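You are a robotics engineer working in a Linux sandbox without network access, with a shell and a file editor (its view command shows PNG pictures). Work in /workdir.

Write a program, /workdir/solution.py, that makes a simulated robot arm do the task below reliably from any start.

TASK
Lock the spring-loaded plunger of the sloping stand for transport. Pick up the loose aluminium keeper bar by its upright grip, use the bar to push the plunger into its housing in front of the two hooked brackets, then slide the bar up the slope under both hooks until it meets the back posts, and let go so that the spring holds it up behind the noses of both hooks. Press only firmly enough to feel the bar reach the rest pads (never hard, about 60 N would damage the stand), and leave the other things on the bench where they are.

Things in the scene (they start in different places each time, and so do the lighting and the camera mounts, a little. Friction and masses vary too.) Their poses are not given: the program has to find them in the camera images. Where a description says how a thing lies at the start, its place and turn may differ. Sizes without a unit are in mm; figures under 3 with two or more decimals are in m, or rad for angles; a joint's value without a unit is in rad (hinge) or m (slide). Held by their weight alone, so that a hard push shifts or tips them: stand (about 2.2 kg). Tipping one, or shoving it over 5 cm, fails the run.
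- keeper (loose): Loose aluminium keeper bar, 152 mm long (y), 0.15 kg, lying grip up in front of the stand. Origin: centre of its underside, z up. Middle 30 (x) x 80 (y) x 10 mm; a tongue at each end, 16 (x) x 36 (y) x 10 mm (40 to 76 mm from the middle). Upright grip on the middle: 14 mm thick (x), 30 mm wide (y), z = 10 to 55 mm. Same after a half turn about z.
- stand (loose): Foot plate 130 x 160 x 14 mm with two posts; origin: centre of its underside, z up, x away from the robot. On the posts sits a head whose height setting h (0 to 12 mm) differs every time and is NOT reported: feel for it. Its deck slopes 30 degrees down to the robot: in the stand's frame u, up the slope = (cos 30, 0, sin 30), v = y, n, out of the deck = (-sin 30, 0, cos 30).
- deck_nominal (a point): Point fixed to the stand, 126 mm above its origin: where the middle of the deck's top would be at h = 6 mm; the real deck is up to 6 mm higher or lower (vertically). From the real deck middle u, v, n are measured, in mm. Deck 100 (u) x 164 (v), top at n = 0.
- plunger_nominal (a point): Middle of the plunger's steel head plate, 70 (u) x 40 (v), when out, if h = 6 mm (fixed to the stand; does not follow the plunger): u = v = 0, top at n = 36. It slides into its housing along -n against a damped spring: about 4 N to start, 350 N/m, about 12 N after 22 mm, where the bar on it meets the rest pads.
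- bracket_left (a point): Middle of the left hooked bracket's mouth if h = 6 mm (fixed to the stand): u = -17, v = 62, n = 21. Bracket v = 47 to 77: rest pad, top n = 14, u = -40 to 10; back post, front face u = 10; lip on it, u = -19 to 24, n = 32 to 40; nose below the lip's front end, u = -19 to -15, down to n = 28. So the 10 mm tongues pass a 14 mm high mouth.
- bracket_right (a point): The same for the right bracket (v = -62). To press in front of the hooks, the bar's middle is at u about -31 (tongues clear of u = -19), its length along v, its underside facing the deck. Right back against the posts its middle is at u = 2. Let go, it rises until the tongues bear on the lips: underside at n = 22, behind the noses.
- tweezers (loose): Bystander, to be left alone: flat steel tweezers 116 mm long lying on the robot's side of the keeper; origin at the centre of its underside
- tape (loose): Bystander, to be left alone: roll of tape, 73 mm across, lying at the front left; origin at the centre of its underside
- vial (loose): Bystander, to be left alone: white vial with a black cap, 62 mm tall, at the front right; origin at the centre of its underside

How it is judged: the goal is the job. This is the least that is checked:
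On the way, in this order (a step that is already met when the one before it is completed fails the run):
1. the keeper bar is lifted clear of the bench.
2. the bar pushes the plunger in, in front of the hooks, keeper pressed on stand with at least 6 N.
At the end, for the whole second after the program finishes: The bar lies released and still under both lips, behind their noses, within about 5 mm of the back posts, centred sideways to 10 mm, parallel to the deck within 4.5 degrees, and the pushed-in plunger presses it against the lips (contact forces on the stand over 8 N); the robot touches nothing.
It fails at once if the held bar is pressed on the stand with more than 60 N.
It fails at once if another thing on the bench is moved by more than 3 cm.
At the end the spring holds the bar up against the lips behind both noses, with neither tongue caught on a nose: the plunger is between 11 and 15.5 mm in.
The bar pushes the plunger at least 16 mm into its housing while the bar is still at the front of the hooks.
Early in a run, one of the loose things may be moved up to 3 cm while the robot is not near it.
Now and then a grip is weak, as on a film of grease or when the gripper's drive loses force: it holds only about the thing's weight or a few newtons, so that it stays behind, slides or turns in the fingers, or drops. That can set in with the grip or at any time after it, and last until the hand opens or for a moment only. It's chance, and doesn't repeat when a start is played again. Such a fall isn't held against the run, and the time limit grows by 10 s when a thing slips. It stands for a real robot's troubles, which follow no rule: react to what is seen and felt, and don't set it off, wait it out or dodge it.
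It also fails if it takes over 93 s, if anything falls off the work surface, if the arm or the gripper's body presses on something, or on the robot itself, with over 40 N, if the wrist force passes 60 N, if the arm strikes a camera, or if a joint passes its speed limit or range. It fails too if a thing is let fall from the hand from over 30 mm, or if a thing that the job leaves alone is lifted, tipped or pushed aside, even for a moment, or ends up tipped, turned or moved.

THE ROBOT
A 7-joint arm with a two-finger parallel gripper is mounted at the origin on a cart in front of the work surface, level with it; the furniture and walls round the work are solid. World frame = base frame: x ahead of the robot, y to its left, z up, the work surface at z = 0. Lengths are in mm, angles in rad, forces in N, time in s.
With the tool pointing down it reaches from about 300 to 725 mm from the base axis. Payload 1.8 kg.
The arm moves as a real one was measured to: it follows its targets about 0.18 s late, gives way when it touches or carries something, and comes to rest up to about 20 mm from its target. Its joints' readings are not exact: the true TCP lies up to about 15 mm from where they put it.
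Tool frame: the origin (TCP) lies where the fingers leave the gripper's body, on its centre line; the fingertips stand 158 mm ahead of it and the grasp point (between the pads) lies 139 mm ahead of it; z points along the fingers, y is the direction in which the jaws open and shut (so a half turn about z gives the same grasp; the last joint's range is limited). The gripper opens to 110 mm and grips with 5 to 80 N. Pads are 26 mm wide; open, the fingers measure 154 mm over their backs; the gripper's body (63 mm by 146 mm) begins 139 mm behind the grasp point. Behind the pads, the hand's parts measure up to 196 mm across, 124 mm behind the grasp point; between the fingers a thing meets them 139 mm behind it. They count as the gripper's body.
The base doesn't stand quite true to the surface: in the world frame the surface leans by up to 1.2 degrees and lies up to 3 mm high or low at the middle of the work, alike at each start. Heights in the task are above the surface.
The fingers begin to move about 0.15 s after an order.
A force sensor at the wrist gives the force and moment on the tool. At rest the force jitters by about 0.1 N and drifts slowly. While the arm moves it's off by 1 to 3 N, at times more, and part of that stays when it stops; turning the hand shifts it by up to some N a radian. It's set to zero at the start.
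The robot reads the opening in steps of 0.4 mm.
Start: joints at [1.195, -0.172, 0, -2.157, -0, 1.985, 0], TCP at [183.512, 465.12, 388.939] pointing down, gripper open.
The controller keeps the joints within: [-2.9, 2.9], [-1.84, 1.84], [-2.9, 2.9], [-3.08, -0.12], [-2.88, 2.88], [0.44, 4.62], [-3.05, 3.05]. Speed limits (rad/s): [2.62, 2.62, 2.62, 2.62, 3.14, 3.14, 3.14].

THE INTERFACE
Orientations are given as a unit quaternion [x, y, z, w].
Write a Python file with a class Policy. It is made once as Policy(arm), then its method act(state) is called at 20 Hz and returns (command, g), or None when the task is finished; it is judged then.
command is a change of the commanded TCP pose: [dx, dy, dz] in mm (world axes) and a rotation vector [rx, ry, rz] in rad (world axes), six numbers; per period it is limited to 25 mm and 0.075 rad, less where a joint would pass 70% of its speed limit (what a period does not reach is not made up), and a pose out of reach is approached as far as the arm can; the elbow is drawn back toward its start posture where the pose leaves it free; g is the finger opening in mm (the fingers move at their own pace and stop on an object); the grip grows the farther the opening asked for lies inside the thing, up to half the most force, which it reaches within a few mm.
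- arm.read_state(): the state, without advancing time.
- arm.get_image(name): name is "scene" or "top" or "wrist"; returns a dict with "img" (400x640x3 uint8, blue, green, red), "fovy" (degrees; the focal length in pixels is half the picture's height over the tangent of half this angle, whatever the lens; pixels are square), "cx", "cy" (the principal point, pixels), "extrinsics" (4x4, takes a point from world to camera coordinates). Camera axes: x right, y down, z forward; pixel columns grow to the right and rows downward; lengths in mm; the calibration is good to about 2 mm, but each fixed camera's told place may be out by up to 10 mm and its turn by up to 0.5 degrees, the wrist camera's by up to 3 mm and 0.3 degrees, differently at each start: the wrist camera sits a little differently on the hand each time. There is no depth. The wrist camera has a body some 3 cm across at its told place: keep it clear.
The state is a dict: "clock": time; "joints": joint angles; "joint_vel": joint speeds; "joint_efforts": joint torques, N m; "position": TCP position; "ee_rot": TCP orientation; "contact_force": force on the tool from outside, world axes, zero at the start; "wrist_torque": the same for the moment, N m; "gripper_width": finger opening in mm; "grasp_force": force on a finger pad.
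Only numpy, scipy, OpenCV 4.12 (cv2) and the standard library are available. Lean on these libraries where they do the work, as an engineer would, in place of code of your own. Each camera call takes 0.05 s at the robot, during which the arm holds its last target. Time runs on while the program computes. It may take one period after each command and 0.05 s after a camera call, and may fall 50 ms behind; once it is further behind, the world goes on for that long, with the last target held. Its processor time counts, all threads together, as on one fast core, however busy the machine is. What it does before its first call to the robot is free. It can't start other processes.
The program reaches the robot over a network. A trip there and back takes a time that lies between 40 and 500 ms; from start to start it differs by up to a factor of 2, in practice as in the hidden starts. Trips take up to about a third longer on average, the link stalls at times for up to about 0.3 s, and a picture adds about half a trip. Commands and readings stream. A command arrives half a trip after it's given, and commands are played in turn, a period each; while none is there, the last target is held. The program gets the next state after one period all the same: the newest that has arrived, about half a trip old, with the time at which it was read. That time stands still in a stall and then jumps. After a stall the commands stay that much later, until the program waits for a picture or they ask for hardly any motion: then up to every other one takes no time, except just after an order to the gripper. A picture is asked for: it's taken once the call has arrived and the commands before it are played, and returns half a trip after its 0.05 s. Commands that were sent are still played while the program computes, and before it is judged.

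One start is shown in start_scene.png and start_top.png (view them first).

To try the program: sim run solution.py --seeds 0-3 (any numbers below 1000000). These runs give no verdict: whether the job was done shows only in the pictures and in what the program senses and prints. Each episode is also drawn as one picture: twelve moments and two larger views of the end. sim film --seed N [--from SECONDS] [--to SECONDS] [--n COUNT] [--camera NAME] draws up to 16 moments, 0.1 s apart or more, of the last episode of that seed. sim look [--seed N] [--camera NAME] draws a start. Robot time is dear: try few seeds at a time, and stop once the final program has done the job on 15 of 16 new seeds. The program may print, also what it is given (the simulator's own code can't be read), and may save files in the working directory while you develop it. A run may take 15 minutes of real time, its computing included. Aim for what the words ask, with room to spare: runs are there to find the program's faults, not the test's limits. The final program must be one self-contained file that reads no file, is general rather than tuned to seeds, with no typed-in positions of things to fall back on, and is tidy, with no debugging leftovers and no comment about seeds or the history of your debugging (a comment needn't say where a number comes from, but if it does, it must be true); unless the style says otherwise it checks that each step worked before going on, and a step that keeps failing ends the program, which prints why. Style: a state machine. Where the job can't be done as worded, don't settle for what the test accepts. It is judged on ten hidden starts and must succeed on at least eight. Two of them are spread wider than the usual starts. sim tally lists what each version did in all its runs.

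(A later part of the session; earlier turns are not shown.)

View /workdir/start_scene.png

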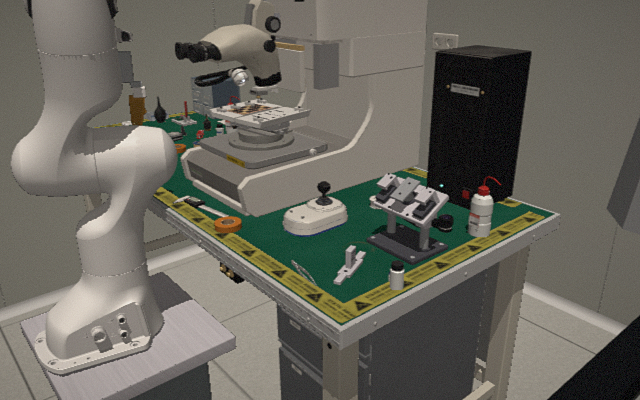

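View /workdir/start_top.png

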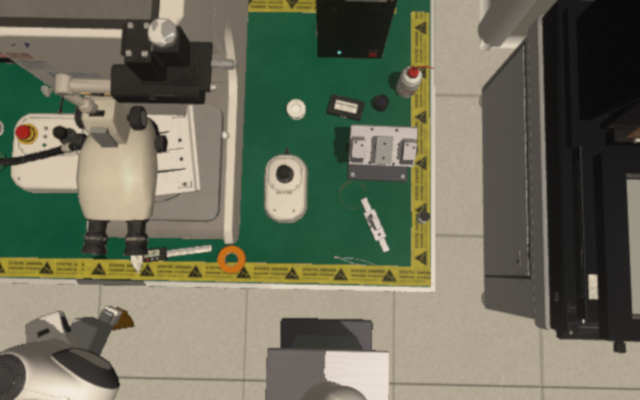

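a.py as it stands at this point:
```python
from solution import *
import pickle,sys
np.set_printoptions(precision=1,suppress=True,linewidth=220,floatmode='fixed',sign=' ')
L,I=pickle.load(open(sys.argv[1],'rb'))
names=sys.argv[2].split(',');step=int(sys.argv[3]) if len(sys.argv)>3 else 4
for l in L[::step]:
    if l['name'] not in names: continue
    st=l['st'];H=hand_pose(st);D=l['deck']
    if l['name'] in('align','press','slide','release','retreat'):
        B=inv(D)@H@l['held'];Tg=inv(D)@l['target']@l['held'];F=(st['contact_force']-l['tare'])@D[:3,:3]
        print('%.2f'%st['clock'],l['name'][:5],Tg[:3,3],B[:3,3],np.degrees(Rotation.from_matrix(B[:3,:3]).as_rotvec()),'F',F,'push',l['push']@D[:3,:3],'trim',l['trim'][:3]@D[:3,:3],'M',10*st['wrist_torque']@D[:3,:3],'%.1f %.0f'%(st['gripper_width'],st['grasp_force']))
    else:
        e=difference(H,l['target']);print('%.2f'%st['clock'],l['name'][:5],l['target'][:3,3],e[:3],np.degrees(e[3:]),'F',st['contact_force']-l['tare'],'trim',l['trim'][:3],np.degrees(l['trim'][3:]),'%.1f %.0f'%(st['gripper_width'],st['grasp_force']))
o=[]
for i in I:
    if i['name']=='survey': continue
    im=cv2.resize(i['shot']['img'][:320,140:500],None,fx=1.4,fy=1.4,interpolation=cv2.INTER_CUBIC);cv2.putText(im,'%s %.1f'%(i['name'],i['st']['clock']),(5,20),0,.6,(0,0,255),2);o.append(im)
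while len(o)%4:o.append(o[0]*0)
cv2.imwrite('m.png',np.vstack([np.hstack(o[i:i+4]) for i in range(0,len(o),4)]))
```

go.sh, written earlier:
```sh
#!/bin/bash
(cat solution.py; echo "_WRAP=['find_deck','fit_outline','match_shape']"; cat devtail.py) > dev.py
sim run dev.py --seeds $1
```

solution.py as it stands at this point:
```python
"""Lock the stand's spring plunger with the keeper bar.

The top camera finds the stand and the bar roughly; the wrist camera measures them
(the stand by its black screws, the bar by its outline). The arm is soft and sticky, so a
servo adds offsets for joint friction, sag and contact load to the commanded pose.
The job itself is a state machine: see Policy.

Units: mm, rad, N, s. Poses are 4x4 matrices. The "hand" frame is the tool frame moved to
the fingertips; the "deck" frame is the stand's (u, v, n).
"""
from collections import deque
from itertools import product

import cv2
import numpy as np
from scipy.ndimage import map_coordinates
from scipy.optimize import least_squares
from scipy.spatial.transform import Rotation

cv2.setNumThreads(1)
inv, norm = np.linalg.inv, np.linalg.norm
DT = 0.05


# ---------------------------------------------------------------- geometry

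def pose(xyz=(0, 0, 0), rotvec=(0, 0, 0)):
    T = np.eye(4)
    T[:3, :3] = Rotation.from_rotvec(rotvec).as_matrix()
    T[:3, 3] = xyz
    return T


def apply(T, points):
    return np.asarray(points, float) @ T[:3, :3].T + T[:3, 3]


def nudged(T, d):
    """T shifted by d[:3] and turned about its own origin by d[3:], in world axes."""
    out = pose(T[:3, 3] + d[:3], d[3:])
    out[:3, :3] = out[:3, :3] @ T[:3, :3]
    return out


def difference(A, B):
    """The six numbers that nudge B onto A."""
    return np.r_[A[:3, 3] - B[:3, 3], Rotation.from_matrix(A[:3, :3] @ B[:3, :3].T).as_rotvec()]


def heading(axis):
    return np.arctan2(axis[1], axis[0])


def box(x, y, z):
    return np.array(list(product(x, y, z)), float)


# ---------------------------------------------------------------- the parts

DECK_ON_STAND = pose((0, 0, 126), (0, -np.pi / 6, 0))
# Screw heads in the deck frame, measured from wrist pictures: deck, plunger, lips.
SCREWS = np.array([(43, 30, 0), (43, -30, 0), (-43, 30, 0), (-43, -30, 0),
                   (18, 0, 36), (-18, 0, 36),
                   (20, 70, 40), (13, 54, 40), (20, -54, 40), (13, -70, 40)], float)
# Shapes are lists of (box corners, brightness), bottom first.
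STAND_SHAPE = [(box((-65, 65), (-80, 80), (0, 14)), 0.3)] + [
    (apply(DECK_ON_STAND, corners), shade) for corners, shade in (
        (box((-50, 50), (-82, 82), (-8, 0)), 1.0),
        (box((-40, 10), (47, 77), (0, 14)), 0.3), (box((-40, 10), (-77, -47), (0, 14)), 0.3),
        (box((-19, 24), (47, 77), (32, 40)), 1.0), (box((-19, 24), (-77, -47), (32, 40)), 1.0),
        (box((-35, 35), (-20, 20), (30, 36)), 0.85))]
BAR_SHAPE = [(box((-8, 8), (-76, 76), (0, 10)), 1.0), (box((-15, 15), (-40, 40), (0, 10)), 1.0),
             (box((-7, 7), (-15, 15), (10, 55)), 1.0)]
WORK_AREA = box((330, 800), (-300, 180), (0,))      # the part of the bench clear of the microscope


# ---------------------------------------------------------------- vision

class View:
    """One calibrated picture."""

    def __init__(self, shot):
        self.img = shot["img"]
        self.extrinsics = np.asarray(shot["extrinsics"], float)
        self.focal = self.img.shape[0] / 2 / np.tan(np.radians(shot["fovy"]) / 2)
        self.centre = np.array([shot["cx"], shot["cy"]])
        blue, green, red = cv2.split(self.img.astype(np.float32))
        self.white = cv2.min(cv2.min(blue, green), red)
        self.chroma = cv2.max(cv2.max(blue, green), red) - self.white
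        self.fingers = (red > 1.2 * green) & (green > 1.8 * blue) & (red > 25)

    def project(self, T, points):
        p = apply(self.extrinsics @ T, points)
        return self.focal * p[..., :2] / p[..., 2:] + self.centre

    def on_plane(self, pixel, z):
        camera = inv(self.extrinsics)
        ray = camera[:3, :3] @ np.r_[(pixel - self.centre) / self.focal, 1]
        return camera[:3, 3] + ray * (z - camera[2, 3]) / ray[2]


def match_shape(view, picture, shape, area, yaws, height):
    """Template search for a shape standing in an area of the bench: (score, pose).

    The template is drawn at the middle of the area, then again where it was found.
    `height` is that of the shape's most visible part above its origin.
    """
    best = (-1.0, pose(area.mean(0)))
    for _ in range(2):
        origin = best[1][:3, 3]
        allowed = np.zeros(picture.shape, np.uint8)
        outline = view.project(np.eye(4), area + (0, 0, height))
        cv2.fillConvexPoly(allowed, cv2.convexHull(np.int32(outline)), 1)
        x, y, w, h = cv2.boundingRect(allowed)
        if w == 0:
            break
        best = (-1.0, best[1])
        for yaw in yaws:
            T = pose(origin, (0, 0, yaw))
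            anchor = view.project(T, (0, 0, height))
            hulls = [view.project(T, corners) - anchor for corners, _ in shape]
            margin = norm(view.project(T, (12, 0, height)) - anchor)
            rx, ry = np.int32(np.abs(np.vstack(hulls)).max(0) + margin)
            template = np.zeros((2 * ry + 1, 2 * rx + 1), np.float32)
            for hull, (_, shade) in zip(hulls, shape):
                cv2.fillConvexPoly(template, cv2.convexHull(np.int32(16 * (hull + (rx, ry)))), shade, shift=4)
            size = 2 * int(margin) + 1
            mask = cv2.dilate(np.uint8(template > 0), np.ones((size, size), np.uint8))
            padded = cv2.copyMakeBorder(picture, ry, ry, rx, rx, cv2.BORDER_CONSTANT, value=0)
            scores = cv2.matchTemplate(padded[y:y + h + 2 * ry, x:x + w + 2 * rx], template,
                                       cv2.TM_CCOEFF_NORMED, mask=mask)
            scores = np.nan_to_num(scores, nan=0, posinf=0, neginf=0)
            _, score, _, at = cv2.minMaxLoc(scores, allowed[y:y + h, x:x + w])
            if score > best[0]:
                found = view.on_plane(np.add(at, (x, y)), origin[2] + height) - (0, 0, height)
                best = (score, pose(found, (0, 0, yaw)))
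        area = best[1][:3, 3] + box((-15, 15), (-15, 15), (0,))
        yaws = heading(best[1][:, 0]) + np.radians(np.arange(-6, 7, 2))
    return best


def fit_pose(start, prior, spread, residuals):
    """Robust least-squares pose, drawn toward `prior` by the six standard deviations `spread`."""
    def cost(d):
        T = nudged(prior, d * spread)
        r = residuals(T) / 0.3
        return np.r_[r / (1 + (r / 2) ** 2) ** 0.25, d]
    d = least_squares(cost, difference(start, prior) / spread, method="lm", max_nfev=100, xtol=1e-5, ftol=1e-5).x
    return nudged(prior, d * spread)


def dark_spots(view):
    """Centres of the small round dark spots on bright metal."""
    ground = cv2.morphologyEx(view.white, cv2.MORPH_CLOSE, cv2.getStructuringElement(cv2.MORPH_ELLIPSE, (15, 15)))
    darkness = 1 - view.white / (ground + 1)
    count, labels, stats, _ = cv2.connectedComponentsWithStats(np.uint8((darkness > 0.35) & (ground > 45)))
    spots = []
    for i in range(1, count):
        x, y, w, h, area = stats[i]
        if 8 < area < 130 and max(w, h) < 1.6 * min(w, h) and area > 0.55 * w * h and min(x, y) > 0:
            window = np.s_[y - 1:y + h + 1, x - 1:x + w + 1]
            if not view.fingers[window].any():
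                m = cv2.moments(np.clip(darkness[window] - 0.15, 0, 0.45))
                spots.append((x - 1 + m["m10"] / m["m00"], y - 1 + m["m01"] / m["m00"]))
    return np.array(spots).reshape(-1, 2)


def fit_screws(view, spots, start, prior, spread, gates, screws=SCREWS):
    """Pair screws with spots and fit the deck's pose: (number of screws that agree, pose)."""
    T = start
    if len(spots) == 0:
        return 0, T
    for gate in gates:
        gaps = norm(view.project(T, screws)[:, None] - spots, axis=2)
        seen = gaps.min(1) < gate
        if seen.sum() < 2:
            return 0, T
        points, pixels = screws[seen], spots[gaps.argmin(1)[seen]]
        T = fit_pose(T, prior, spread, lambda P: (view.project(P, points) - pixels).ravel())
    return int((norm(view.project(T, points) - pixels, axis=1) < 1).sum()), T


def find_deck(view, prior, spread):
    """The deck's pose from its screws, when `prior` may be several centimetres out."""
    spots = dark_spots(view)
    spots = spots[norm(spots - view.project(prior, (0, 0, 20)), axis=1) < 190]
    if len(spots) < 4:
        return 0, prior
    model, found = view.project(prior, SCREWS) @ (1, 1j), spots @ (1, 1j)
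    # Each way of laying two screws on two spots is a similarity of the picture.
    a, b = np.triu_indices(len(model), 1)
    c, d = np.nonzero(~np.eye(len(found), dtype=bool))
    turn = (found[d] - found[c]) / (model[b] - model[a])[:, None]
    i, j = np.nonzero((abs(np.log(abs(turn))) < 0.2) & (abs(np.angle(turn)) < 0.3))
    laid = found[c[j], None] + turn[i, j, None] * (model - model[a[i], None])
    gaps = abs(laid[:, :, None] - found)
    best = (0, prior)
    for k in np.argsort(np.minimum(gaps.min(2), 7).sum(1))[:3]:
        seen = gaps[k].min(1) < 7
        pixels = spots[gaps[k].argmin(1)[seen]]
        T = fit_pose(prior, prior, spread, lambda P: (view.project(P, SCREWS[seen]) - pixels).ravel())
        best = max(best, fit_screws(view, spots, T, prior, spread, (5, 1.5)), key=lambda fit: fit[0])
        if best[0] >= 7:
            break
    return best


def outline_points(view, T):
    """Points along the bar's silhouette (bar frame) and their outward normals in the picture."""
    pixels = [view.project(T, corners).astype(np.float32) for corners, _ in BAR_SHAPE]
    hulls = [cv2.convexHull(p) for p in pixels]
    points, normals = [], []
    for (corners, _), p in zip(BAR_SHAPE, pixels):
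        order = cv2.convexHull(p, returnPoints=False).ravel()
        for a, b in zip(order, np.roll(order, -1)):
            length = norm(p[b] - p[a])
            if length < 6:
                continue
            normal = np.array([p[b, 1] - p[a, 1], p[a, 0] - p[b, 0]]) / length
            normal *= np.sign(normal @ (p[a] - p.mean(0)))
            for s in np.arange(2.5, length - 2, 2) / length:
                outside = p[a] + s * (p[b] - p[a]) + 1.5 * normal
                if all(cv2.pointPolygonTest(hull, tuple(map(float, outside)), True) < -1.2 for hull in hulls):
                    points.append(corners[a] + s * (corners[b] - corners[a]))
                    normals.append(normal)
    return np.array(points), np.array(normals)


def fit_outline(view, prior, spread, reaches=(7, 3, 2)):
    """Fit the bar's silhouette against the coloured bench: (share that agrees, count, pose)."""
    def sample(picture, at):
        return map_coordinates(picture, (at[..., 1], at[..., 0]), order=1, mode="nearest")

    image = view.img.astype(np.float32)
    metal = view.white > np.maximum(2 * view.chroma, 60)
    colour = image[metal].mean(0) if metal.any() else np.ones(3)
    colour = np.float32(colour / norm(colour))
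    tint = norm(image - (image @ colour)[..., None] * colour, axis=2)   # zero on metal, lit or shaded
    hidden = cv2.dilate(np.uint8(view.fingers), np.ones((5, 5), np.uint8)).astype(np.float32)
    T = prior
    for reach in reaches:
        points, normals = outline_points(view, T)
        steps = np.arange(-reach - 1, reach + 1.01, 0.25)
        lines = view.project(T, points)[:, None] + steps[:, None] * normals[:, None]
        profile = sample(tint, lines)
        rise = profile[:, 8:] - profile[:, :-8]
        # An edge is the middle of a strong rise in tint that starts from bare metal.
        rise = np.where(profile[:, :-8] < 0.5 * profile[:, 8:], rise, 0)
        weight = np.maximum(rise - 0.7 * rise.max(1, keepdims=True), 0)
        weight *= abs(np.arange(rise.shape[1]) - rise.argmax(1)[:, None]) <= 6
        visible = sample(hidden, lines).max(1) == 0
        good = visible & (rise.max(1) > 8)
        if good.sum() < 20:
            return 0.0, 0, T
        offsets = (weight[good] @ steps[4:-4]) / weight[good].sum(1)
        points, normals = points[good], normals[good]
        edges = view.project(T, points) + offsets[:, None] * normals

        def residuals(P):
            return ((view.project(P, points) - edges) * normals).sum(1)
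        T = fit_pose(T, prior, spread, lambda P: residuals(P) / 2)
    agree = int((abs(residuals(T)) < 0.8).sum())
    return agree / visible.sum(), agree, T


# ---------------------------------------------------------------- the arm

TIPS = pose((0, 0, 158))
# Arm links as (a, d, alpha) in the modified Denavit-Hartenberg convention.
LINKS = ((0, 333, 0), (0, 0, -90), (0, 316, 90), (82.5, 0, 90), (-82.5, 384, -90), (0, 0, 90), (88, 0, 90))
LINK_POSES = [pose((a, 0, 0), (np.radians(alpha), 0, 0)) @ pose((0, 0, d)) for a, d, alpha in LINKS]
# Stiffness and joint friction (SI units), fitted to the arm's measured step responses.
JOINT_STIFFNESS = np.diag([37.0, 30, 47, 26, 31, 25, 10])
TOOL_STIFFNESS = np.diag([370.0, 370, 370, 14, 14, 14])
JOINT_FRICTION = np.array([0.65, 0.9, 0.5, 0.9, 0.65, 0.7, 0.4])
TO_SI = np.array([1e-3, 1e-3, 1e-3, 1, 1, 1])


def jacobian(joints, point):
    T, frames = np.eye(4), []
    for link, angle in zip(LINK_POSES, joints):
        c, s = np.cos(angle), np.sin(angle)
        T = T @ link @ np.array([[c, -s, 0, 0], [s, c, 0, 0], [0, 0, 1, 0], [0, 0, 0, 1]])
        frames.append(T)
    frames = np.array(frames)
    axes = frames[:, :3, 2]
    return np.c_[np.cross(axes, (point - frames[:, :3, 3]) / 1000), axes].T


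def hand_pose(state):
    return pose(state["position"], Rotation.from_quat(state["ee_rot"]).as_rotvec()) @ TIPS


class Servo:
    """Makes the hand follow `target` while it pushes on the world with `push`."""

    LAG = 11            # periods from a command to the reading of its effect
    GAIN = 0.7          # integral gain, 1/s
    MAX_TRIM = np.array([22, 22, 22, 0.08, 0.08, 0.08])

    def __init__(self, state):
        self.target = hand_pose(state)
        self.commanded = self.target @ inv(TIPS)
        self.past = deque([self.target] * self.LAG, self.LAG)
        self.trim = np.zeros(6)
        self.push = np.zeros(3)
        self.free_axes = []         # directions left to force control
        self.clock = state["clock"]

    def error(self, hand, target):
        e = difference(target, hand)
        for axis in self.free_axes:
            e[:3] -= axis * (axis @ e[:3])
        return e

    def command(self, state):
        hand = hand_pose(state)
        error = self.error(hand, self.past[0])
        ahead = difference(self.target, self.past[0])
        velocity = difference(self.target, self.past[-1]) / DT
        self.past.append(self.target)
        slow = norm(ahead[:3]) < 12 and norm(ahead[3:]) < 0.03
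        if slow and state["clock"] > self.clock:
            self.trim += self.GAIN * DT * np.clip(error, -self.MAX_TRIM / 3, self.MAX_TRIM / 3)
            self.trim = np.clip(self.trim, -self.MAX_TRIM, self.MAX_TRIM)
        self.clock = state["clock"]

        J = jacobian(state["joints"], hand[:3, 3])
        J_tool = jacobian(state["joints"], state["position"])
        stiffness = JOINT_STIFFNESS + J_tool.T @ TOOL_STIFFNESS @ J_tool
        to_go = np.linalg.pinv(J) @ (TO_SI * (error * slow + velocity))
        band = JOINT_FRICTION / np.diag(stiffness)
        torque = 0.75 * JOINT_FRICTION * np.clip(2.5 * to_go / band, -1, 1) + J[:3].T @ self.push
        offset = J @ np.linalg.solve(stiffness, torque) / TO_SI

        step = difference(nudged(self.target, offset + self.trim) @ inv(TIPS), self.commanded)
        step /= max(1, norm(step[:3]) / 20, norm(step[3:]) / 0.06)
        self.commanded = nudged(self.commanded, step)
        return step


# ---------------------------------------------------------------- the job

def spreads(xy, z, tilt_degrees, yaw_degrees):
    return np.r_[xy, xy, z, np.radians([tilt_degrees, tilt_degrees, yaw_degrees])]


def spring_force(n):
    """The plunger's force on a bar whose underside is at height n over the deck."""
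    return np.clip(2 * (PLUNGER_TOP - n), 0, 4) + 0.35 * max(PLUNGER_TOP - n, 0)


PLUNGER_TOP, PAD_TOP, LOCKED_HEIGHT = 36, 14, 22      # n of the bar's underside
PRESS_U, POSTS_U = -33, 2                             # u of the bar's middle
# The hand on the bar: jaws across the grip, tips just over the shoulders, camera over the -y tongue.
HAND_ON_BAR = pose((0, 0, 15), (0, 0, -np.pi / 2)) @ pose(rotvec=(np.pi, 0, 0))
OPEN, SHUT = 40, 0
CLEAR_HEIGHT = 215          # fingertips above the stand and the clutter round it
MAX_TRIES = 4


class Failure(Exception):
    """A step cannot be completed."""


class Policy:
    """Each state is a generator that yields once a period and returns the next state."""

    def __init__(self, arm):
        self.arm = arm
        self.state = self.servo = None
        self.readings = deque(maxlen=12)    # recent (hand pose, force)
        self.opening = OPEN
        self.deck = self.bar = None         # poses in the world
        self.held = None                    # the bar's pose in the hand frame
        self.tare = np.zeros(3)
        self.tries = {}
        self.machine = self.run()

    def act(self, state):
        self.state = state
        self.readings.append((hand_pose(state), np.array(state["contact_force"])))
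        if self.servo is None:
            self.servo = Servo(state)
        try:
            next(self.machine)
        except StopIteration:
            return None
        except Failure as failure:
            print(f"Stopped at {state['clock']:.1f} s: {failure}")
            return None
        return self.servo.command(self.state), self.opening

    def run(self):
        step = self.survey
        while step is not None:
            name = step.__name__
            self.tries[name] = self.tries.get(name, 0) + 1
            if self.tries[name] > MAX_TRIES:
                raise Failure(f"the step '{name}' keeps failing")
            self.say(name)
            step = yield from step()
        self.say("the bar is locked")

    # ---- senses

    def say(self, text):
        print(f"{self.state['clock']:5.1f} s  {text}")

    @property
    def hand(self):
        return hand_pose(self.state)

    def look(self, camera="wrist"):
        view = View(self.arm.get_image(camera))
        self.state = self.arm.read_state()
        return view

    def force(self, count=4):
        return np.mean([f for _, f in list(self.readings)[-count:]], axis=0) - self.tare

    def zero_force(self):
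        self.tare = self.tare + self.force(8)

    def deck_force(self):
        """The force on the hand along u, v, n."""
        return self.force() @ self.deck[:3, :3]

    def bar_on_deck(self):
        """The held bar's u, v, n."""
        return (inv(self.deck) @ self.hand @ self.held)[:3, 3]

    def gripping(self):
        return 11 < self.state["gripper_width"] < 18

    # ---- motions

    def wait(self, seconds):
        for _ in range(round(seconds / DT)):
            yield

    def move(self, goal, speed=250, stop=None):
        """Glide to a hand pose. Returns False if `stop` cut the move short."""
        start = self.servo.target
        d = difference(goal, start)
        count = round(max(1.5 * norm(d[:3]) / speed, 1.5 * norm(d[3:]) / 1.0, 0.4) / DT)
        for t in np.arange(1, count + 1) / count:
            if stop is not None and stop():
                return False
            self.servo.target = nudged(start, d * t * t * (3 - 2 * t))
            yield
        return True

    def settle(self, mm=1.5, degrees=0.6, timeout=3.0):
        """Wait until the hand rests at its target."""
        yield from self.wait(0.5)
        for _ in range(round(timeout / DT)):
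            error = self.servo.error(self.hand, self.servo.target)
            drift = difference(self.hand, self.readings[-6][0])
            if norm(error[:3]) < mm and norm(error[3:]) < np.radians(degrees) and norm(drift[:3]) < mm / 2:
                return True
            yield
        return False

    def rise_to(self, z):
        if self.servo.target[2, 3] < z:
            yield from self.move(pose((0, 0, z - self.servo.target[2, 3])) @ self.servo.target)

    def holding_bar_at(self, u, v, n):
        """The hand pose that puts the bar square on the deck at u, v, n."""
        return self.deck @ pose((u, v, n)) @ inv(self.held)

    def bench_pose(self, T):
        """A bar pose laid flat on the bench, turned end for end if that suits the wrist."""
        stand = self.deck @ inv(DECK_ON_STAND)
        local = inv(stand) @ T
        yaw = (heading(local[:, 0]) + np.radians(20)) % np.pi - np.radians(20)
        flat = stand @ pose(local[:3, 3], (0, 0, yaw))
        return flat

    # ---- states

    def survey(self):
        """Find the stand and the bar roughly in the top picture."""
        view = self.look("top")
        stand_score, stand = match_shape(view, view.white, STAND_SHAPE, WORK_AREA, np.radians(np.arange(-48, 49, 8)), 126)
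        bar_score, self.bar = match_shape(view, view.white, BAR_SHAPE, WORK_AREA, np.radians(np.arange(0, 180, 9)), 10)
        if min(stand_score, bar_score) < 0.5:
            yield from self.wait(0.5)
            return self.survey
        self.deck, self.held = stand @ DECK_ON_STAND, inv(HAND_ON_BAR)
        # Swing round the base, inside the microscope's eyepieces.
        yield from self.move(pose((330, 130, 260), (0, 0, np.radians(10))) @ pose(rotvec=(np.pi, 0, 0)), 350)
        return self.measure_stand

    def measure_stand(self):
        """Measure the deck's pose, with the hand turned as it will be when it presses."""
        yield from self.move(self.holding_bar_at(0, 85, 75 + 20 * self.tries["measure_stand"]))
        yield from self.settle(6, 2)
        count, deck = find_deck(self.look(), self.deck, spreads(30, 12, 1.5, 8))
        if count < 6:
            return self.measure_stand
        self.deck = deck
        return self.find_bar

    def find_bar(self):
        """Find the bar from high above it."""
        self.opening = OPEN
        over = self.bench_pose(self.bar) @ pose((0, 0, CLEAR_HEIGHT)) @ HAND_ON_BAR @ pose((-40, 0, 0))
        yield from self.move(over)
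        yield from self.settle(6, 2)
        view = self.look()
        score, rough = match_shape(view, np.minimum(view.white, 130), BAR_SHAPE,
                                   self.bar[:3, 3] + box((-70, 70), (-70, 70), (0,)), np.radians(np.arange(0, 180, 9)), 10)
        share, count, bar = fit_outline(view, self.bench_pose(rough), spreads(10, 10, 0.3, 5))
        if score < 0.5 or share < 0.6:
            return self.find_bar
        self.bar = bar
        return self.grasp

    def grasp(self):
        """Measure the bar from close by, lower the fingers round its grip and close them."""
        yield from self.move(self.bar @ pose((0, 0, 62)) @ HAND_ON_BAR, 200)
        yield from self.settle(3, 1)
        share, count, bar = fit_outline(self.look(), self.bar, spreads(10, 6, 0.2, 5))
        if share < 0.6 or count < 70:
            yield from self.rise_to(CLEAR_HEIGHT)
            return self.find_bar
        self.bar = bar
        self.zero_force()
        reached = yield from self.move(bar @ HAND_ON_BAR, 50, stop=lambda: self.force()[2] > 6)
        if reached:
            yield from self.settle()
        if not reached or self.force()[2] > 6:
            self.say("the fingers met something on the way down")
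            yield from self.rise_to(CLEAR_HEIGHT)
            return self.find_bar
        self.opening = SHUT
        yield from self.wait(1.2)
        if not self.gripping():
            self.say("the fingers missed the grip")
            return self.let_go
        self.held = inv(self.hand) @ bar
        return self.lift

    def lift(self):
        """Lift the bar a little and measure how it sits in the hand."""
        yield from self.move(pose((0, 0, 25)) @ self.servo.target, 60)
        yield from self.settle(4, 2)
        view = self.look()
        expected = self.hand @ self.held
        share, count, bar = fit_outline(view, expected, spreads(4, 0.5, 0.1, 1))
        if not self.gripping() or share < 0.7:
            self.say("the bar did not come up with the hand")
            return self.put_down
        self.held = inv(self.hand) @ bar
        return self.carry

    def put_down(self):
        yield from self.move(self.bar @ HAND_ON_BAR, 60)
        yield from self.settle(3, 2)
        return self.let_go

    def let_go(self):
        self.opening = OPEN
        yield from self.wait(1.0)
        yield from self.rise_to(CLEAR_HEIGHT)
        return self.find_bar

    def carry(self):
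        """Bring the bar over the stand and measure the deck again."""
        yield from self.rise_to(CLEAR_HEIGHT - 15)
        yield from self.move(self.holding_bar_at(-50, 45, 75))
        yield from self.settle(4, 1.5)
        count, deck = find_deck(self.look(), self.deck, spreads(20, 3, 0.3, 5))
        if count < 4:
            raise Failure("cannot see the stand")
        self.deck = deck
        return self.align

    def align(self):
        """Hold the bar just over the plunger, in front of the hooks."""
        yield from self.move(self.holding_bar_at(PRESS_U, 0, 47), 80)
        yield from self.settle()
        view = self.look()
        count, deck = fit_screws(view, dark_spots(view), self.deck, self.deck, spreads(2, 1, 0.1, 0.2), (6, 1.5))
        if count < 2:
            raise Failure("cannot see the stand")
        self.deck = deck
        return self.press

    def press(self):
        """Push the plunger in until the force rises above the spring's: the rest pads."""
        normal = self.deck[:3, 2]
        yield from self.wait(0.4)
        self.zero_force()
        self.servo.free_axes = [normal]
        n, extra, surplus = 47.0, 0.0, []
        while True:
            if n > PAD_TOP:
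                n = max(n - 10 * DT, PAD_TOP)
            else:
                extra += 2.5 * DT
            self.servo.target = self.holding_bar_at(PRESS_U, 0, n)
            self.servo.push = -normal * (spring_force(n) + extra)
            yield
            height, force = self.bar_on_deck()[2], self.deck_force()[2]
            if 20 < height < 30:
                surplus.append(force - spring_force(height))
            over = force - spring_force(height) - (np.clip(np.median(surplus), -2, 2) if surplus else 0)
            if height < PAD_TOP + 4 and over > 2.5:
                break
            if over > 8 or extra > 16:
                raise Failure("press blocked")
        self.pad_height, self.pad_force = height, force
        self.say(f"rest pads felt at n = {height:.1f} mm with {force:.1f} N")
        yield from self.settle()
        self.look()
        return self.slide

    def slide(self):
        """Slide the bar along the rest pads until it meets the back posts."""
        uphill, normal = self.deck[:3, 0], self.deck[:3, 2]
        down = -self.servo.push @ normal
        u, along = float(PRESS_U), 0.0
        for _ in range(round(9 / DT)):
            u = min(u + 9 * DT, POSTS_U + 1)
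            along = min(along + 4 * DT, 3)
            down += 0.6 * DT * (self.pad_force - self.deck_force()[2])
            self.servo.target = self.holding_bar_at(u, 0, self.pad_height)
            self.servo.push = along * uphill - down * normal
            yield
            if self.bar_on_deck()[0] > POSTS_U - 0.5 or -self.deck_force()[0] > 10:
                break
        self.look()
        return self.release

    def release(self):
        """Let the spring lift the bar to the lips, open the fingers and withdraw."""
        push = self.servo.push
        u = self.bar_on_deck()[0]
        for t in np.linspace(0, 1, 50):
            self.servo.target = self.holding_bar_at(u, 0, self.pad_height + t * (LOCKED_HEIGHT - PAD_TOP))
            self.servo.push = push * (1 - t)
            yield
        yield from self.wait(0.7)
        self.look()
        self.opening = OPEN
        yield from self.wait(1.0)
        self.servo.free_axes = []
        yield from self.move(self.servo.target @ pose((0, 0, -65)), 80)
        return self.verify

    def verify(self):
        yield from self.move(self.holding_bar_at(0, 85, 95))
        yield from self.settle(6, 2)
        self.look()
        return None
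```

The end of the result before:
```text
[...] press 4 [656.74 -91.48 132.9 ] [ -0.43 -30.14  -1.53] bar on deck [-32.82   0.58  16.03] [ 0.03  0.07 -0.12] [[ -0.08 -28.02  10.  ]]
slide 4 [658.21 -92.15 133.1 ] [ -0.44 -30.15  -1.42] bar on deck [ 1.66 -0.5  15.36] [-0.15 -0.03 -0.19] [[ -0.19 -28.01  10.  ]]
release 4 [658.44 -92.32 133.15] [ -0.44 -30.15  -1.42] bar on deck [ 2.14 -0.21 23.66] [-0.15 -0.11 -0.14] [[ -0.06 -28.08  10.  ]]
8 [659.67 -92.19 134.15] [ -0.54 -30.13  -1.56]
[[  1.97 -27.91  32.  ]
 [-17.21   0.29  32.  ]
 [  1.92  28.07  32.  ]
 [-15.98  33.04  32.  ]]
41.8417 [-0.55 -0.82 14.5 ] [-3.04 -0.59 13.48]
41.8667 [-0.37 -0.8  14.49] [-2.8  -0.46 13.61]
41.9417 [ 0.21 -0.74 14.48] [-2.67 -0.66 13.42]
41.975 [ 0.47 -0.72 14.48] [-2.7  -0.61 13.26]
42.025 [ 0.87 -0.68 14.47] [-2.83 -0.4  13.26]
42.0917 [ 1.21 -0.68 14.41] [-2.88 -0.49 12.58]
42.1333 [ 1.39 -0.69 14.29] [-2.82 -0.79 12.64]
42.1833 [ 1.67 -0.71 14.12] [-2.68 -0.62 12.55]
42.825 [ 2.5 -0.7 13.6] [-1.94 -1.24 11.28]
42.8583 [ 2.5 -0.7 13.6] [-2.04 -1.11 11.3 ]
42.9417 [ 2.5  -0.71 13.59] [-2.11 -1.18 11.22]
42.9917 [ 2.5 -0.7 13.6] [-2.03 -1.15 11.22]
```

```bash
cd /workdir; python3 - <<'E'
s=open('solution.py').read()
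s=s.replace('''# Shapes are lists''','''FIXED_SCREWS = SCREWS[SCREWS[:, 2] != 36]           # those not on the plunger
BAR_SCREWS = np.array([(0, -28, 10), (0, 28, 10)], float)
# Shapes are lists''')
s=s.replace('''    def on_plane(self, pixel, z):
        camera = inv(self.extrinsics)
''','''    def on_plane(self, pixel, z, frame=np.eye(4)):
        """Where a pixel's ray meets the plane at height z of a frame, in that frame."""
        camera = inv(self.extrinsics @ frame)
''')
s=s.replace('''def outline_points(''','''def spot_offset(view, spots, T, point):
    """The (x, y) from a screw of the bar at pose T to the nearest dark spot."""
    offsets = [(view.on_plane(spot, point[2], T) - point)[:2] for spot in spots]
    return min(offsets, key=norm, default=np.full(2, np.inf))


def outline_points(''')
s=s.replace('''        self.free_axes = []         # directions left to force control
''','''        self.weight = 0.0           # of what the hand carries
        self.free_axis = np.zeros(3)    # a direction left to force control, if any
''')
s=s.replace('''        for axis in self.free_axes:
            e[:3] -= axis * (axis @ e[:3])
''','''        e[:3] -= self.free_axis * (self.free_axis @ e[:3])
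''')
s=s.replace('''-1, 1) + J[:3].T @ self.push
''','''-1, 1)
        torque += J[:3].T @ (self.push + (0, 0, self.weight))
''')
s=s[:s.index('# ---------------------------------------------------------------- the job')]+'''# ---------------------------------------------------------------- the job

PLUNGER_TOP, PAD_TOP, LOCKED_HEIGHT = 36, 14, 22      # n of the bar's underside
PRESS_U, POSTS_U = -33, 2                             # u of the bar's middle
BAR_WEIGHT = 1.5
# The hand on the bar: jaws across the grip, tips just over the shoulders, camera over the -y tongue.
HAND_ON_BAR = pose((0, 0, 15), (0, 0, -np.pi / 2)) @ pose(rotvec=(np.pi, 0, 0))
WIDE, OPEN, SHUT = 60, 40, 0
CLEAR_HEIGHT = 215          # fingertips above the stand and the clutter round it
MAX_TRIES = 5


def spreads(xy, z, tilt_degrees, yaw_degrees):
    return np.r_[xy, xy, z, np.radians([tilt_degrees, tilt_degrees, yaw_degrees])]


def spring_force(n):
    """The plunger's force on a bar whose underside is at height n over the deck."""
    return np.clip(2 * (PLUNGER_TOP - n), 0, 4) + 0.35 * max(PLUNGER_TOP - n, 0)


class Failure(Exception):
    """The job cannot be completed."""


class Policy:
    """The state machine. A state is a generator: it yields once a period and returns the next state.

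    survey > measure_stand > find_bar > grasp > lift > carry > align > press > slide > release > verify
    A state whose check fails leads to put_down, let_go, back_out or search, which rejoin this chain.
    """

    def __init__(self, arm):
        self.arm = arm
        self.state = self.servo = None
        self.readings = deque(maxlen=12)    # recent (hand pose, force)
        self.opening = OPEN
        self.deck = self.bar = None         # poses in the world; the bar's where it lay on the bench
        self.held = inv(HAND_ON_BAR)        # the bar's pose in the hand frame
        self.mount = None                   # the hand's pose in the wrist camera's frame
        self.tare = np.zeros(3)
        self.pad_height = self.pad_force = None
        self.tries = Counter()
        self.trouble = "none"
        self.machine = self.run()

    def act(self, state):
        self.state = state
        self.readings.append((hand_pose(state), np.array(state["contact_force"])))
        if self.servo is None:
            self.servo = Servo(state)
        try:
            next(self.machine)
        except StopIteration:
            return None
        except Failure as failure:
            self.say(f"giving up: {failure}")
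            return None
        return self.servo.command(self.state), self.opening

    def run(self):
        step = self.survey
        while step is not None:
            name = step.__name__
            self.tries[name] += 1
            if self.tries[name] > MAX_TRIES:
                raise Failure(f"'{name}' was tried {MAX_TRIES} times; last trouble: {self.trouble}")
            self.say(name)
            step = yield from step()

    def say(self, text):
        print(f"{self.state['clock']:5.1f} s  {text}")

    def failed(self, why, next_state):
        self.trouble = why
        self.say(why)
        return next_state

    # ---- senses

    @property
    def hand(self):
        return hand_pose(self.state)

    def look(self, camera="wrist"):
        view = View(self.arm.get_image(camera))
        self.state = self.arm.read_state()
        return view

    def hand_in(self, view):
        """The hand's pose at the moment of a wrist picture."""
        return inv(view.extrinsics) @ self.mount

    def force(self, count=4):
        return np.mean([f for _, f in list(self.readings)[-count:]], axis=0) - self.tare

    def zero_force(self):
        self.tare = self.tare + self.force(8)

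    def deck_force(self):
        """The force on the hand along u, v, n."""
        return self.force() @ self.deck[:3, :3]

    def bar_on_deck(self):
        """The held bar's u, v, n."""
        return (inv(self.deck) @ self.hand @ self.held)[:3, 3]

    def gripping(self):
        return 10 < self.state["gripper_width"] < 19

    def empty(self):
        return self.state["gripper_width"] < 6

    def slip(self, view, spots):
        """How far the bar's near screw is from its place in the hand, as (x, y) of the bar."""
        return spot_offset(view, spots, self.hand_in(view) @ self.held, BAR_SCREWS[0])

    def track(self):
        """While pressing, correct the deck's pose and the bar's place in the hand from a picture."""
        view = self.look()
        spots = dark_spots(view)
        count, deck = fit_screws(view, spots, self.deck, self.deck, spreads(3, 0.5, 0.05, 0.5), (12, 1.5), FIXED_SCREWS)
        slip = self.slip(view, spots)
        if count < 2 or norm(slip) > 10:
            return False
        self.deck, self.held = deck, self.held @ pose((*slip, 0))
        return True

    # ---- motions

    def wait(self, seconds):
        for _ in range(round(seconds / DT)):
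            yield

    def move(self, goal, speed=250, stop=None):
        """Glide to a hand pose. Returns False if `stop` cut the move short."""
        start = self.servo.target
        d = difference(goal, start)
        count = round(max(1.5 * norm(d[:3]) / speed, 1.5 * norm(d[3:]) / 1.2, 0.4) / DT)
        for t in np.arange(1, count + 1) / count:
            if stop is not None and stop():
                return False
            self.servo.target = nudged(start, d * t * t * (3 - 2 * t))
            yield
        return True

    def settle(self, mm=1.5, degrees=0.6, timeout=3.0):
        """Wait until the hand rests at its target."""
        yield from self.wait(0.5)
        for _ in range(round(timeout / DT)):
            error = self.servo.error(self.hand, self.servo.target)
            drift = difference(self.hand, self.readings[-6][0])
            if norm(error[:3]) < mm and norm(error[3:]) < np.radians(degrees) and norm(drift[:3]) < mm / 2:
                return
            yield

    def rise_to(self, z, speed=250):
        if self.servo.target[2, 3] < z:
            yield from self.move(pose((0, 0, z - self.servo.target[2, 3])) @ self.servo.target, speed)

    def holding_bar_at(self, u, v, n):
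        """The hand pose that puts the bar square on the deck at u, v, n."""
        return self.deck @ pose((u, v, n)) @ inv(self.held)

    def on_bench(self, T):
        """A bar pose laid flat on the bench, turned end for end if that suits the wrist."""
        stand = self.deck @ inv(DECK_ON_STAND)
        local = inv(stand) @ T
        yaw = (heading(local[:, 0]) + np.radians(20)) % np.pi - np.radians(20)
        return stand @ pose(local[:3, 3], (0, 0, yaw))

    # ---- states: finding things

    def survey(self):
        """Find the stand and the bar roughly in the top picture."""
        view = self.look("top")
        stand_score, stand = match_shape(view, view.white, STAND_SHAPE, WORK_AREA, STAND_YAWS, 126)
        bar_score, self.bar = match_shape(view, view.white, BAR_SHAPE, WORK_AREA, BAR_YAWS, 10)
        if min(stand_score, bar_score) < 0.45:
            yield from self.wait(0.5)
            return self.failed("the top picture does not show both stand and bar", self.survey)
        self.deck = stand @ DECK_ON_STAND
        self.mount = self.look().extrinsics @ self.hand
        # Swing round the base, inside the microscope's eyepieces.
        yield from self.move(pose((330, 130, 260), (0, 0, np.radians(10))) @ pose(rotvec=(np.pi, 0, 0)), 350)
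        return self.measure_stand

    def measure_stand(self):
        """Measure the deck's pose, with the hand turned as it will be when it presses."""
        yield from self.move(self.holding_bar_at(0, 85, 80 + 15 * self.tries["measure_stand"]))
        yield from self.settle(6, 2)
        count, deck = find_deck(self.look(), self.deck, spreads(30, 12, 1.5, 8))
        if count < 6:
            return self.failed("the stand's screws are not seen", self.measure_stand)
        self.deck = deck
        return self.find_bar

    def find_bar(self):
        """Find the bar from high above it."""
        yield from self.rise_to(CLEAR_HEIGHT)
        yield from self.move(self.on_bench(self.bar) @ pose((0, 0, CLEAR_HEIGHT)) @ HAND_ON_BAR @ pose((-40, 0, 0)))
        yield from self.settle(6, 2)
        view = self.look()
        area = self.bar[:3, 3] + box((-70, 70), (-70, 70), (0,))
        score, rough = match_shape(view, np.minimum(view.white, 130), BAR_SHAPE, area, BAR_YAWS, 10)
        share, count, bar = fit_outline(view, self.on_bench(rough), spreads(10, 10, 0.3, 5))
        if score < 0.5 or share < 0.6:
            return self.failed("the bar is not where it was", self.search)
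        self.bar = bar
        return self.grasp

    def search(self):
        """Look over the whole bench for a bar that was lost."""
        yield from self.wait(1.5)
        self.look()
        raise Failure(self.trouble)

    # ---- states: picking up

    def grasp(self):
        """Measure the bar from close by, lower the fingers round its grip and close them."""
        yield from self.move(self.bar @ pose((0, 0, 62)) @ HAND_ON_BAR, 200)
        yield from self.settle(3, 1)
        share, count, bar = fit_outline(self.look(), self.bar, spreads(10, 6, 0.2, 5))
        if share < 0.6 or count < 70:
            return self.failed("the bar is not under the hand", self.find_bar)
        self.bar = bar
        self.zero_force()
        reached = yield from self.move(bar @ HAND_ON_BAR, 50, stop=lambda: self.force()[2] > 5)
        if reached:
            yield from self.settle()
        if self.force()[2] > 4 or not reached:
            return self.failed("the fingers met something on the way down", self.let_go)
        self.opening = SHUT
        yield from self.wait(1.1)
        if not self.gripping():
            return self.failed("the fingers missed the grip", self.let_go)
        self.held = inv(self.hand) @ bar
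        return self.lift

    def lift(self):
        """Lift the bar a little and measure how it sits in the hand."""
        self.servo.weight = BAR_WEIGHT
        yield from self.move(pose((0, 0, 22)) @ self.servo.target, 60)
        yield from self.wait(0.4)
        view = self.look()
        expected = self.hand_in(view) @ self.held
        share, count, seen = fit_outline(view, expected, spreads(4, 5, 3, 1))
        change = difference(inv(expected) @ seen, np.eye(4))
        if not self.gripping() or share < 0.65 or abs(change[2]) > 3.5 or abs(change[3]) > np.radians(2.5):
            return self.failed("the bar slipped as it was lifted", self.put_down)
        share, count, seen = fit_outline(view, expected, spreads(4, 0.5, 0.1, 1))
        self.held = inv(self.hand_in(view)) @ seen
        return self.carry

    def put_down(self):
        """Set the bar down where it was picked up, to grip it anew."""
        yield from self.move(self.bar @ HAND_ON_BAR, 40)
        yield from self.settle(3, 2, 1.0)
        return self.let_go

    def let_go(self):
        self.opening, self.servo.weight = OPEN, 0.0
        yield from self.wait(0.7)
        yield from self.rise_to(self.bar[2, 3] + 77, 80)
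        return self.grasp

    # ---- states: locking

    def carry(self):
        """Bring the bar over the front of the stand."""
        yield from self.rise_to(CLEAR_HEIGHT - 25)
        yield from self.move(self.holding_bar_at(PRESS_U - 4, 12, 64), stop=self.empty)
        return self.align

    def align(self):
        """Check the grip and the stand again, and hold the bar just over the plunger."""
        yield from self.settle(4, 1.5)
        if self.empty():
            return self.failed("the bar fell out of the hand", self.search)
        view = self.look()
        slip = self.slip(view, dark_spots(view))
        self.say(f"slip in hand {slip}")
        if norm(slip) > 1.5:
            return self.failed("the bar has moved in the hand", self.take_back)
        count, deck = find_deck(view, self.deck, spreads(15, 1.5, 0.15, 3))
        if count < 4:
            yield from self.move(self.holding_bar_at(PRESS_U - 20, 50, 70 + 10 * self.tries["align"]), 100)
            return self.failed("the stand's screws are not seen", self.align)
        self.deck = deck
        yield from self.move(self.holding_bar_at(PRESS_U, 0, 45), 35)
        yield from self.settle(2.5, 0.8)
        return self.press

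    def take_back(self):
        """Carry a badly held bar back over the place where it lay."""
        yield from self.move(self.bar @ pose((0, 0, CLEAR_HEIGHT - 15)) @ HAND_ON_BAR, stop=self.empty)
        yield from self.move(self.bar @ pose((0, 0, 45)) @ HAND_ON_BAR, stop=self.empty)
        if self.empty():
            return self.failed("the bar fell out of the hand", self.search)
        return self.put_down

    def press(self):
        """Push the plunger in until the force rises above the spring's: the rest pads."""
        normal = self.servo.free_axis = self.deck[:3, 2]
        self.zero_force()
        n, extra, surplus = 45.0, 0.0, []
        firmness = 1 + self.tries["press"]
        while True:
            if n > PAD_TOP:
                n = max(n - 10 * DT, PAD_TOP)
            else:
                extra += 2.5 * DT
            self.servo.target = self.holding_bar_at(PRESS_U, 0, n)
            self.servo.push = -normal * (spring_force(n) + extra)
            yield
            height, force = self.bar_on_deck()[2], self.deck_force()[2]
            if 20 < height < 30:
                surplus.append(force - spring_force(height))
            over = force - spring_force(height) - (np.clip(np.median(surplus), -2, 2) if surplus else 0)
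            if height < PAD_TOP + 4 and over > firmness:
                break
            if self.empty() or over > 9 or extra > 16:
                return self.failed("the bar did not reach the rest pads", self.back_out)
        self.pad_height, self.pad_force = height, force + 0.5
        self.say(f"rest pads felt at n = {height:.1f} mm with {force:.1f} N")
        if not self.track() or abs(self.bar_on_deck()[1]) > 12:
            return self.failed("the pressed bar is not in front of the hooks", self.back_out)
        return self.slide

    def slide_to(self, goal):
        """Slide the bar along the rest pads to u = goal, or until it is stopped."""
        uphill, normal = self.deck[:3, 0], self.deck[:3, 2]
        down, along = -self.servo.push @ normal, self.servo.push @ uphill
        u = self.bar_on_deck()[0]
        way, overtime = np.sign(goal - u), 0.0
        while overtime < 2.5 and way * (goal - self.bar_on_deck()[0]) > 0.5 and -way * self.deck_force()[0] < 8:
            if way * (goal - u) > -1:
                u += way * 9 * DT
            else:
                overtime += DT
            along = np.clip(along + way * 4 * DT, -2.5, 2.5)
            down += 0.6 * DT * (self.pad_force - self.deck_force()[2])
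            self.servo.target = self.holding_bar_at(u, 0, self.pad_height)
            self.servo.push = along * uphill - down * normal
            yield

    def slide(self):
        """Slide the bar under the hooks until it meets the back posts."""
        yield from self.slide_to(POSTS_U)
        seen = self.track()
        u, v, _ = self.bar_on_deck()
        self.say(f"slid to u = {u:.1f}, v = {v:.1f} mm")
        if not seen or u < -20:
            return self.failed("the bar did not pass under the hooks", self.back_out)
        if u < POSTS_U - 1.5:
            return self.failed("the bar is short of the posts", self.slide)
        return self.release

    def back_out(self):
        """Draw the bar out from under the hooks and off the plunger."""
        if self.bar_on_deck()[0] > PRESS_U + 4 and self.pad_force is not None:
            yield from self.slide_to(PRESS_U)
        yield from self.unload(self.holding_bar_at(PRESS_U, 0, 45))
        yield from self.move(self.holding_bar_at(PRESS_U - 4, 12, 64), 60)
        return self.align

    def unload(self, goal):
        """Ease off the push while the hand moves to a pose."""
        push, start = self.servo.push, self.servo.target
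        for t in np.linspace(0, 1, 45):
            self.servo.target = nudged(start, t * difference(goal, start))
            self.servo.push = push * (1 - t)
            yield
        yield from self.wait(0.6)
        self.servo.free_axis = np.zeros(3)

    def release(self):
        """Let the spring lift the bar to the lips, open the fingers and withdraw."""
        u, v, n = self.bar_on_deck()
        self.servo.weight = 0.0
        yield from self.unload(self.holding_bar_at(u, v, n + LOCKED_HEIGHT - PAD_TOP))
        self.opening = WIDE
        yield from self.wait(0.9)
        if self.state["gripper_width"] < 25:
            yield from self.wait(1.0)
        yield from self.move(self.servo.target @ pose((0, 0, -65)), 55)
        return self.verify

    def verify(self):
        """See that the bar lies against the posts, by its screws."""
        yield from self.move(self.holding_bar_at(0, 75, 85 + 10 * self.tries["verify"]), 150)
        yield from self.settle(6, 2)
        view = self.look()
        count, deck = find_deck(view, self.deck, spreads(10, 3, 0.5, 3))
        spots, home = dark_spots(view), deck @ pose((POSTS_U, 0, LOCKED_HEIGHT))
        offsets = np.array([spot_offset(view, spots, home, screw) for screw in BAR_SCREWS])
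        if count < 5 or (abs(offsets) > (4, 8)).any():
            return self.failed("the bar is not seen in its locked place", self.verify)
        u, v = offsets.mean(0)
        self.say(f"locked: the bar is {-u:.1f} mm from the posts and {v:.1f} mm off centre")
        return None
'''
s=s.replace("import deque","import Counter, deque")
s=s.replace('''clear of the microscope
''','''clear of the microscope
STAND_YAWS = np.radians(np.arange(-48, 49, 8))
BAR_YAWS = np.radians(np.arange(0, 180, 9))
''')
open('solution.py','w').write(s)
E
./go.sh 1-4
```

```text
seed 1: stopped at 93.01 s: out of time (93.01 s, 0.49 s of it while the program computed)
  peaks (forces smoothed over 0.04 s; joint_speed as a share of its limit): {'wrist_N': 15.88, 'joint_speed': 0.3}
  printed:
      0.0 s  survey
          match_shape [0.71] [ 598.91 -152.33    0.  ] [0. 0. 0.] 0.24s
          match_shape [0.91] [509.02   3.05   0.  ] [ 0.  0. 86.] 0.25s
      2.7 s  measure_stand
          find_deck [10] [ 612.34 -169.6   127.74] [ -0.48 -29.87   1.18] 0.02s
      6.4 s  find_bar
          match_shape [0.93] [514.45 -37.82   0.  ] [ 0.  0. 87.] 0.20s
          fit_outline [  1. 110.] [515.   -36.59   6.  ] [ 0.08  0.28 85.94] 0.05s
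      9.8 s  grasp
          fit_outline [  0.97 154.  ] [513.56 -34.26   2.34] [ 0.01  0.29 86.34] 0.06s
     17.5 s  lift
          fit_outline [  0.97 101.  ] [518.3  -31.13  19.46] [-1.17 -0.6  86.53] 0.07s
          fit_outline [  0.98 103.  ] [518.31 -31.26  19.22] [-0.67  0.19 86.5 ] 0.06s
     19.0 s  carry
     21.9 s  align
     23.7 s  slip in hand [-0.16  0.09]
          find_deck [6] [ 610.73 -170.37  126.89] [ -0.44 -29.88   1.25] 0.03s
     25.7 s  press
     29.9 s  rest pads felt at n = 12.8 mm with 13.2 N
     30.5 s  slide
     35.4 s  slid to u = 2.6, v = -1.0 mm
     35.4 s  the bar did not pass under the hooks
     35.4 s  back_out
     43.1 s  align
     45.2 s  slip in hand [-0.01  0.07]
          find_deck [6] [ 628.44 -170.41  126.33] [ -0.42 -29.86   1.8 ] 0.05s
     48.0 s  press
     53.9 s  rest pads felt at n = 11.8 mm with 14.7 N
     54.4 s  slide
     60.5 s  slid to u = 2.1, v = 1.2 mm
     60.5 s  the bar did not pass under the hooks
     60.5 s  back_out
     66.3 s  align
     68.4 s  slip in hand [0.05 0.08]
          find_deck [9] [ 671.56 -167.89  125.1 ] [ -0.43 -29.8    2.3 ] 0.02s
     72.5 s  press
     77.8 s  rest pads felt at n = 13.0 mm with 15.2 N
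     78.4 s  slide
     83.9 s  slid to u = 1.9, v = -1.0 mm
     83.9 s  the bar did not pass under the hooks
     83.9 s  back_out
     89.9 s  align
     92.0 s  slip in hand [0.05 0.16]
          find_deck [8] [ 711.75 -169.15  124.31] [ -0.5  -29.78   2.36] 0.02s
seed 2: ran (68.29 s, 0.53 s of it while the program computed)
  peaks (forces smoothed over 0.04 s; joint_speed as a share of its limit): {'wrist_N': 15.6, 'joint_speed': 0.33}
  printed:
      0.0 s  survey
          match_shape [0.87] [ 678.29 -117.68    0.  ] [0. 0. 2.] 0.25s
          match_shape [0.92] [522.35  15.4    0.  ] [ 0.  0. 92.] 0.25s
      2.6 s  measure_stand
          find_deck [9] [681.65 -95.73 132.82] [ -0.5  -29.71   1.75] 0.02s
      6.4 s  find_bar
          match_shape [0.94] [520.38  -1.53   0.  ] [ 0.  0. 92.] 0.21s
          fit_outline [ 0.85 92.  ] [520.57  -1.17   8.22] [ 0.2   0.04 91.25] 0.04s
      9.8 s  grasp
          fit_outline [  0.94 135.  ] [519.03   2.6    2.36] [ 0.08  0.05 91.64] 0.05s
     19.1 s  lift
          fit_outline [  0.97 107.  ] [528.26   2.87  22.68] [-2.33  0.07 91.46] 0.05s
          fit_outline [  0.97 108.  ] [528.25   2.86  22.04] [-1.08  0.01 91.4 ] 0.05s
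     20.6 s  carry
     23.6 s  align
     24.7 s  slip in hand [-0.17  0.09]
          find_deck [5] [681.38 -95.81 132.16] [ -0.5  -29.71   1.81] 0.02s
     26.6 s  press
     31.8 s  rest pads felt at n = 13.1 mm with 13.5 N
     32.4 s  slide
     37.5 s  slid to u = 2.5, v = 0.0 mm
     37.5 s  the bar did not pass under the hooks
     37.5 s  back_out
     45.0 s  align
     47.2 s  slip in hand [-0.08 -0.02]
          find_deck [6] [704.38 -95.43 131.31] [ -0.51 -29.71   1.81] 0.04s
     50.5 s  press
     54.1 s  rest pads felt at n = 14.3 mm with 14.5 N
     54.6 s  slide
     59.4 s  slid to u = 1.9, v = -0.7 mm
     59.4 s  release
     64.9 s  verify
          find_deck [9] [704.6  -95.95 131.7 ] [ -0.54 -29.71   1.75] 0.02s
     66.8 s  locked: the bar is 0.0 mm from the posts and -0.6 mm off centre
    d/r2134337.pkl
seed 3: ran (89.41 s, 0.46 s of it while the program computed)
  peaks (forces smoothed over 0.04 s; joint_speed as a share of its limit): {'wrist_N': 20.34, 'joint_speed': 0.39}
  printed:
      0.0 s  survey
          match_shape [0.92] [608.24 -80.12   0.  ] [ 0.  0. -2.] 0.25s
          match_shape [0.92] [417.34 -94.03   0.  ] [ 0.  0. 70.] 0.26s
      2.6 s  measure_stand
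          find_deck [10] [611.17 -77.55 130.19] [ -0.11 -30.09  -3.12] 0.02s
      6.3 s  find_bar
          match_shape [0.84] [401.95 -93.5    0.  ] [ 0.  0. 68.] 0.23s
          fit_outline [  1. 109.] [402.87 -94.1    6.5 ] [-0.15  0.01 68.42] 0.05s
      9.9 s  grasp
          fit_outline [  0.98 159.  ] [402.22 -90.5    5.17] [-0.26  0.01 68.75] 0.06s
     16.9 s  lift
          fit_outline [  0.89 103.  ] [410.05 -90.96  25.68] [ 0.02 -1.45 68.45] 0.05s
          fit_outline [  0.91 105.  ] [410.1  -91.22  25.3 ] [-1.14 -0.12 68.57] 0.06s
     18.4 s  carry
     21.1 s  align
     22.8 s  slip in hand [ 0.07 -0.75]
          find_deck [5] [610.77 -77.57 129.35] [ -0.13 -30.07  -3.14] 0.03s
     24.7 s  press
     30.1 s  the bar did not reach the rest pads
     30.1 s  back_out
     33.5 s  align
     35.0 s  slip in hand [-0.01 -0.84]
          find_deck [6] [610.57 -77.17 129.51] [ -0.09 -30.1   -3.09] 0.04s
     37.5 s  press
     43.5 s  the bar did not reach the rest pads
     43.5 s  back_out
     46.9 s  align
     48.5 s  slip in hand [-0.06 -0.83]
          find_deck [6] [610.46 -77.16 129.31] [ -0.07 -30.11  -3.1 ] 0.03s
     51.0 s  press
     56.9 s  the bar did not reach the rest pads
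     56.9 s  back_out
     60.3 s  align
     61.9 s  slip in hand [-0.06 -0.84]
          find_deck [6] [610.54 -77.16 128.94] [ -0.04 -30.13  -3.12] 0.03s
     64.4 s  press
     70.6 s  the bar did not reach the rest pads
     70.6 s  back_out
     74.0 s  align
     75.5 s  slip in hand [-0.06 -0.83]
          find_deck [6] [610.52 -77.13 128.64] [ -0.02 -30.14  -3.13] 0.04s
     78.0 s  press
     84.2 s  the bar did not reach the rest pads
     84.2 s  back_out
     87.6 s  giving up: 'align' was tried 5 times; last trouble: the bar did not reach the rest pads
    d/r2138243.pkl
seed 4: ran (43.32 s, 0.53 s of it while the program computed)
  peaks (forces smoothed over 0.04 s; joint_speed as a share of its limit): {'wrist_N': 13.82, 'joint_speed': 0.42}
  printed:
      0.0 s  survey
          match_shape [0.92] [631.57 -71.04   0.  ] [ 0.  0. 14.] 0.26s
          match_shape [0.94] [486.73 -55.76   0.  ] [ 0.  0. 40.] 0.25s
      2.8 s  measure_stand
          find_deck [10] [648.   -80.98 123.2 ] [ -0.45 -29.75  13.27] 0.02s
      6.9 s  find_bar
          match_shape [0.94] [494.39 -56.5    0.  ] [ 0.  0. 40.] 0.19s
          fit_outline [  1. 112.] [495.2  -56.29   4.65] [-0.27  0.41 40.04] 0.04s
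      9.4 s  grasp
          fit_outline [  1. 158.] [494.07 -53.3    0.35] [-0.4   0.41 40.39] 0.06s
     17.4 s  lift
          fit_outline [  0.95 102.  ] [499.65 -51.19  18.85] [-2.06 -0.69 40.52] 0.08s
          fit_outline [  0.97 104.  ] [499.62 -51.25  18.47] [-1.05 -0.24 40.48] 0.09s
     19.0 s  carry
     20.9 s  align
     22.9 s  slip in hand [0.04 0.22]
          find_deck [5] [646.23 -82.02 122.55] [ -0.42 -29.75  13.27] 0.04s
     24.9 s  press
     28.6 s  rest pads felt at n = 13.1 mm with 13.3 N
     29.2 s  slide
     34.0 s  slid to u = 1.9, v = -0.9 mm
     34.0 s  release
     39.5 s  verify
          find_deck [9] [649.39 -81.36 122.38] [ -0.44 -29.6   13.32] 0.02s
     41.8 s  locked: the bar is 0.3 mm from the posts and -1.0 mm off centre
    d/r2129995.pkl
seed 1 drawn, picture: /workdir/pics/film_8_1.png
seed 2 drawn, picture: /workdir/pics/film_8_2.png
seed 3 drawn, picture: /workdir/pics/film_8_3.png
seed 4 drawn, picture: /workdir/pics/film_8_4.png
4 run
```

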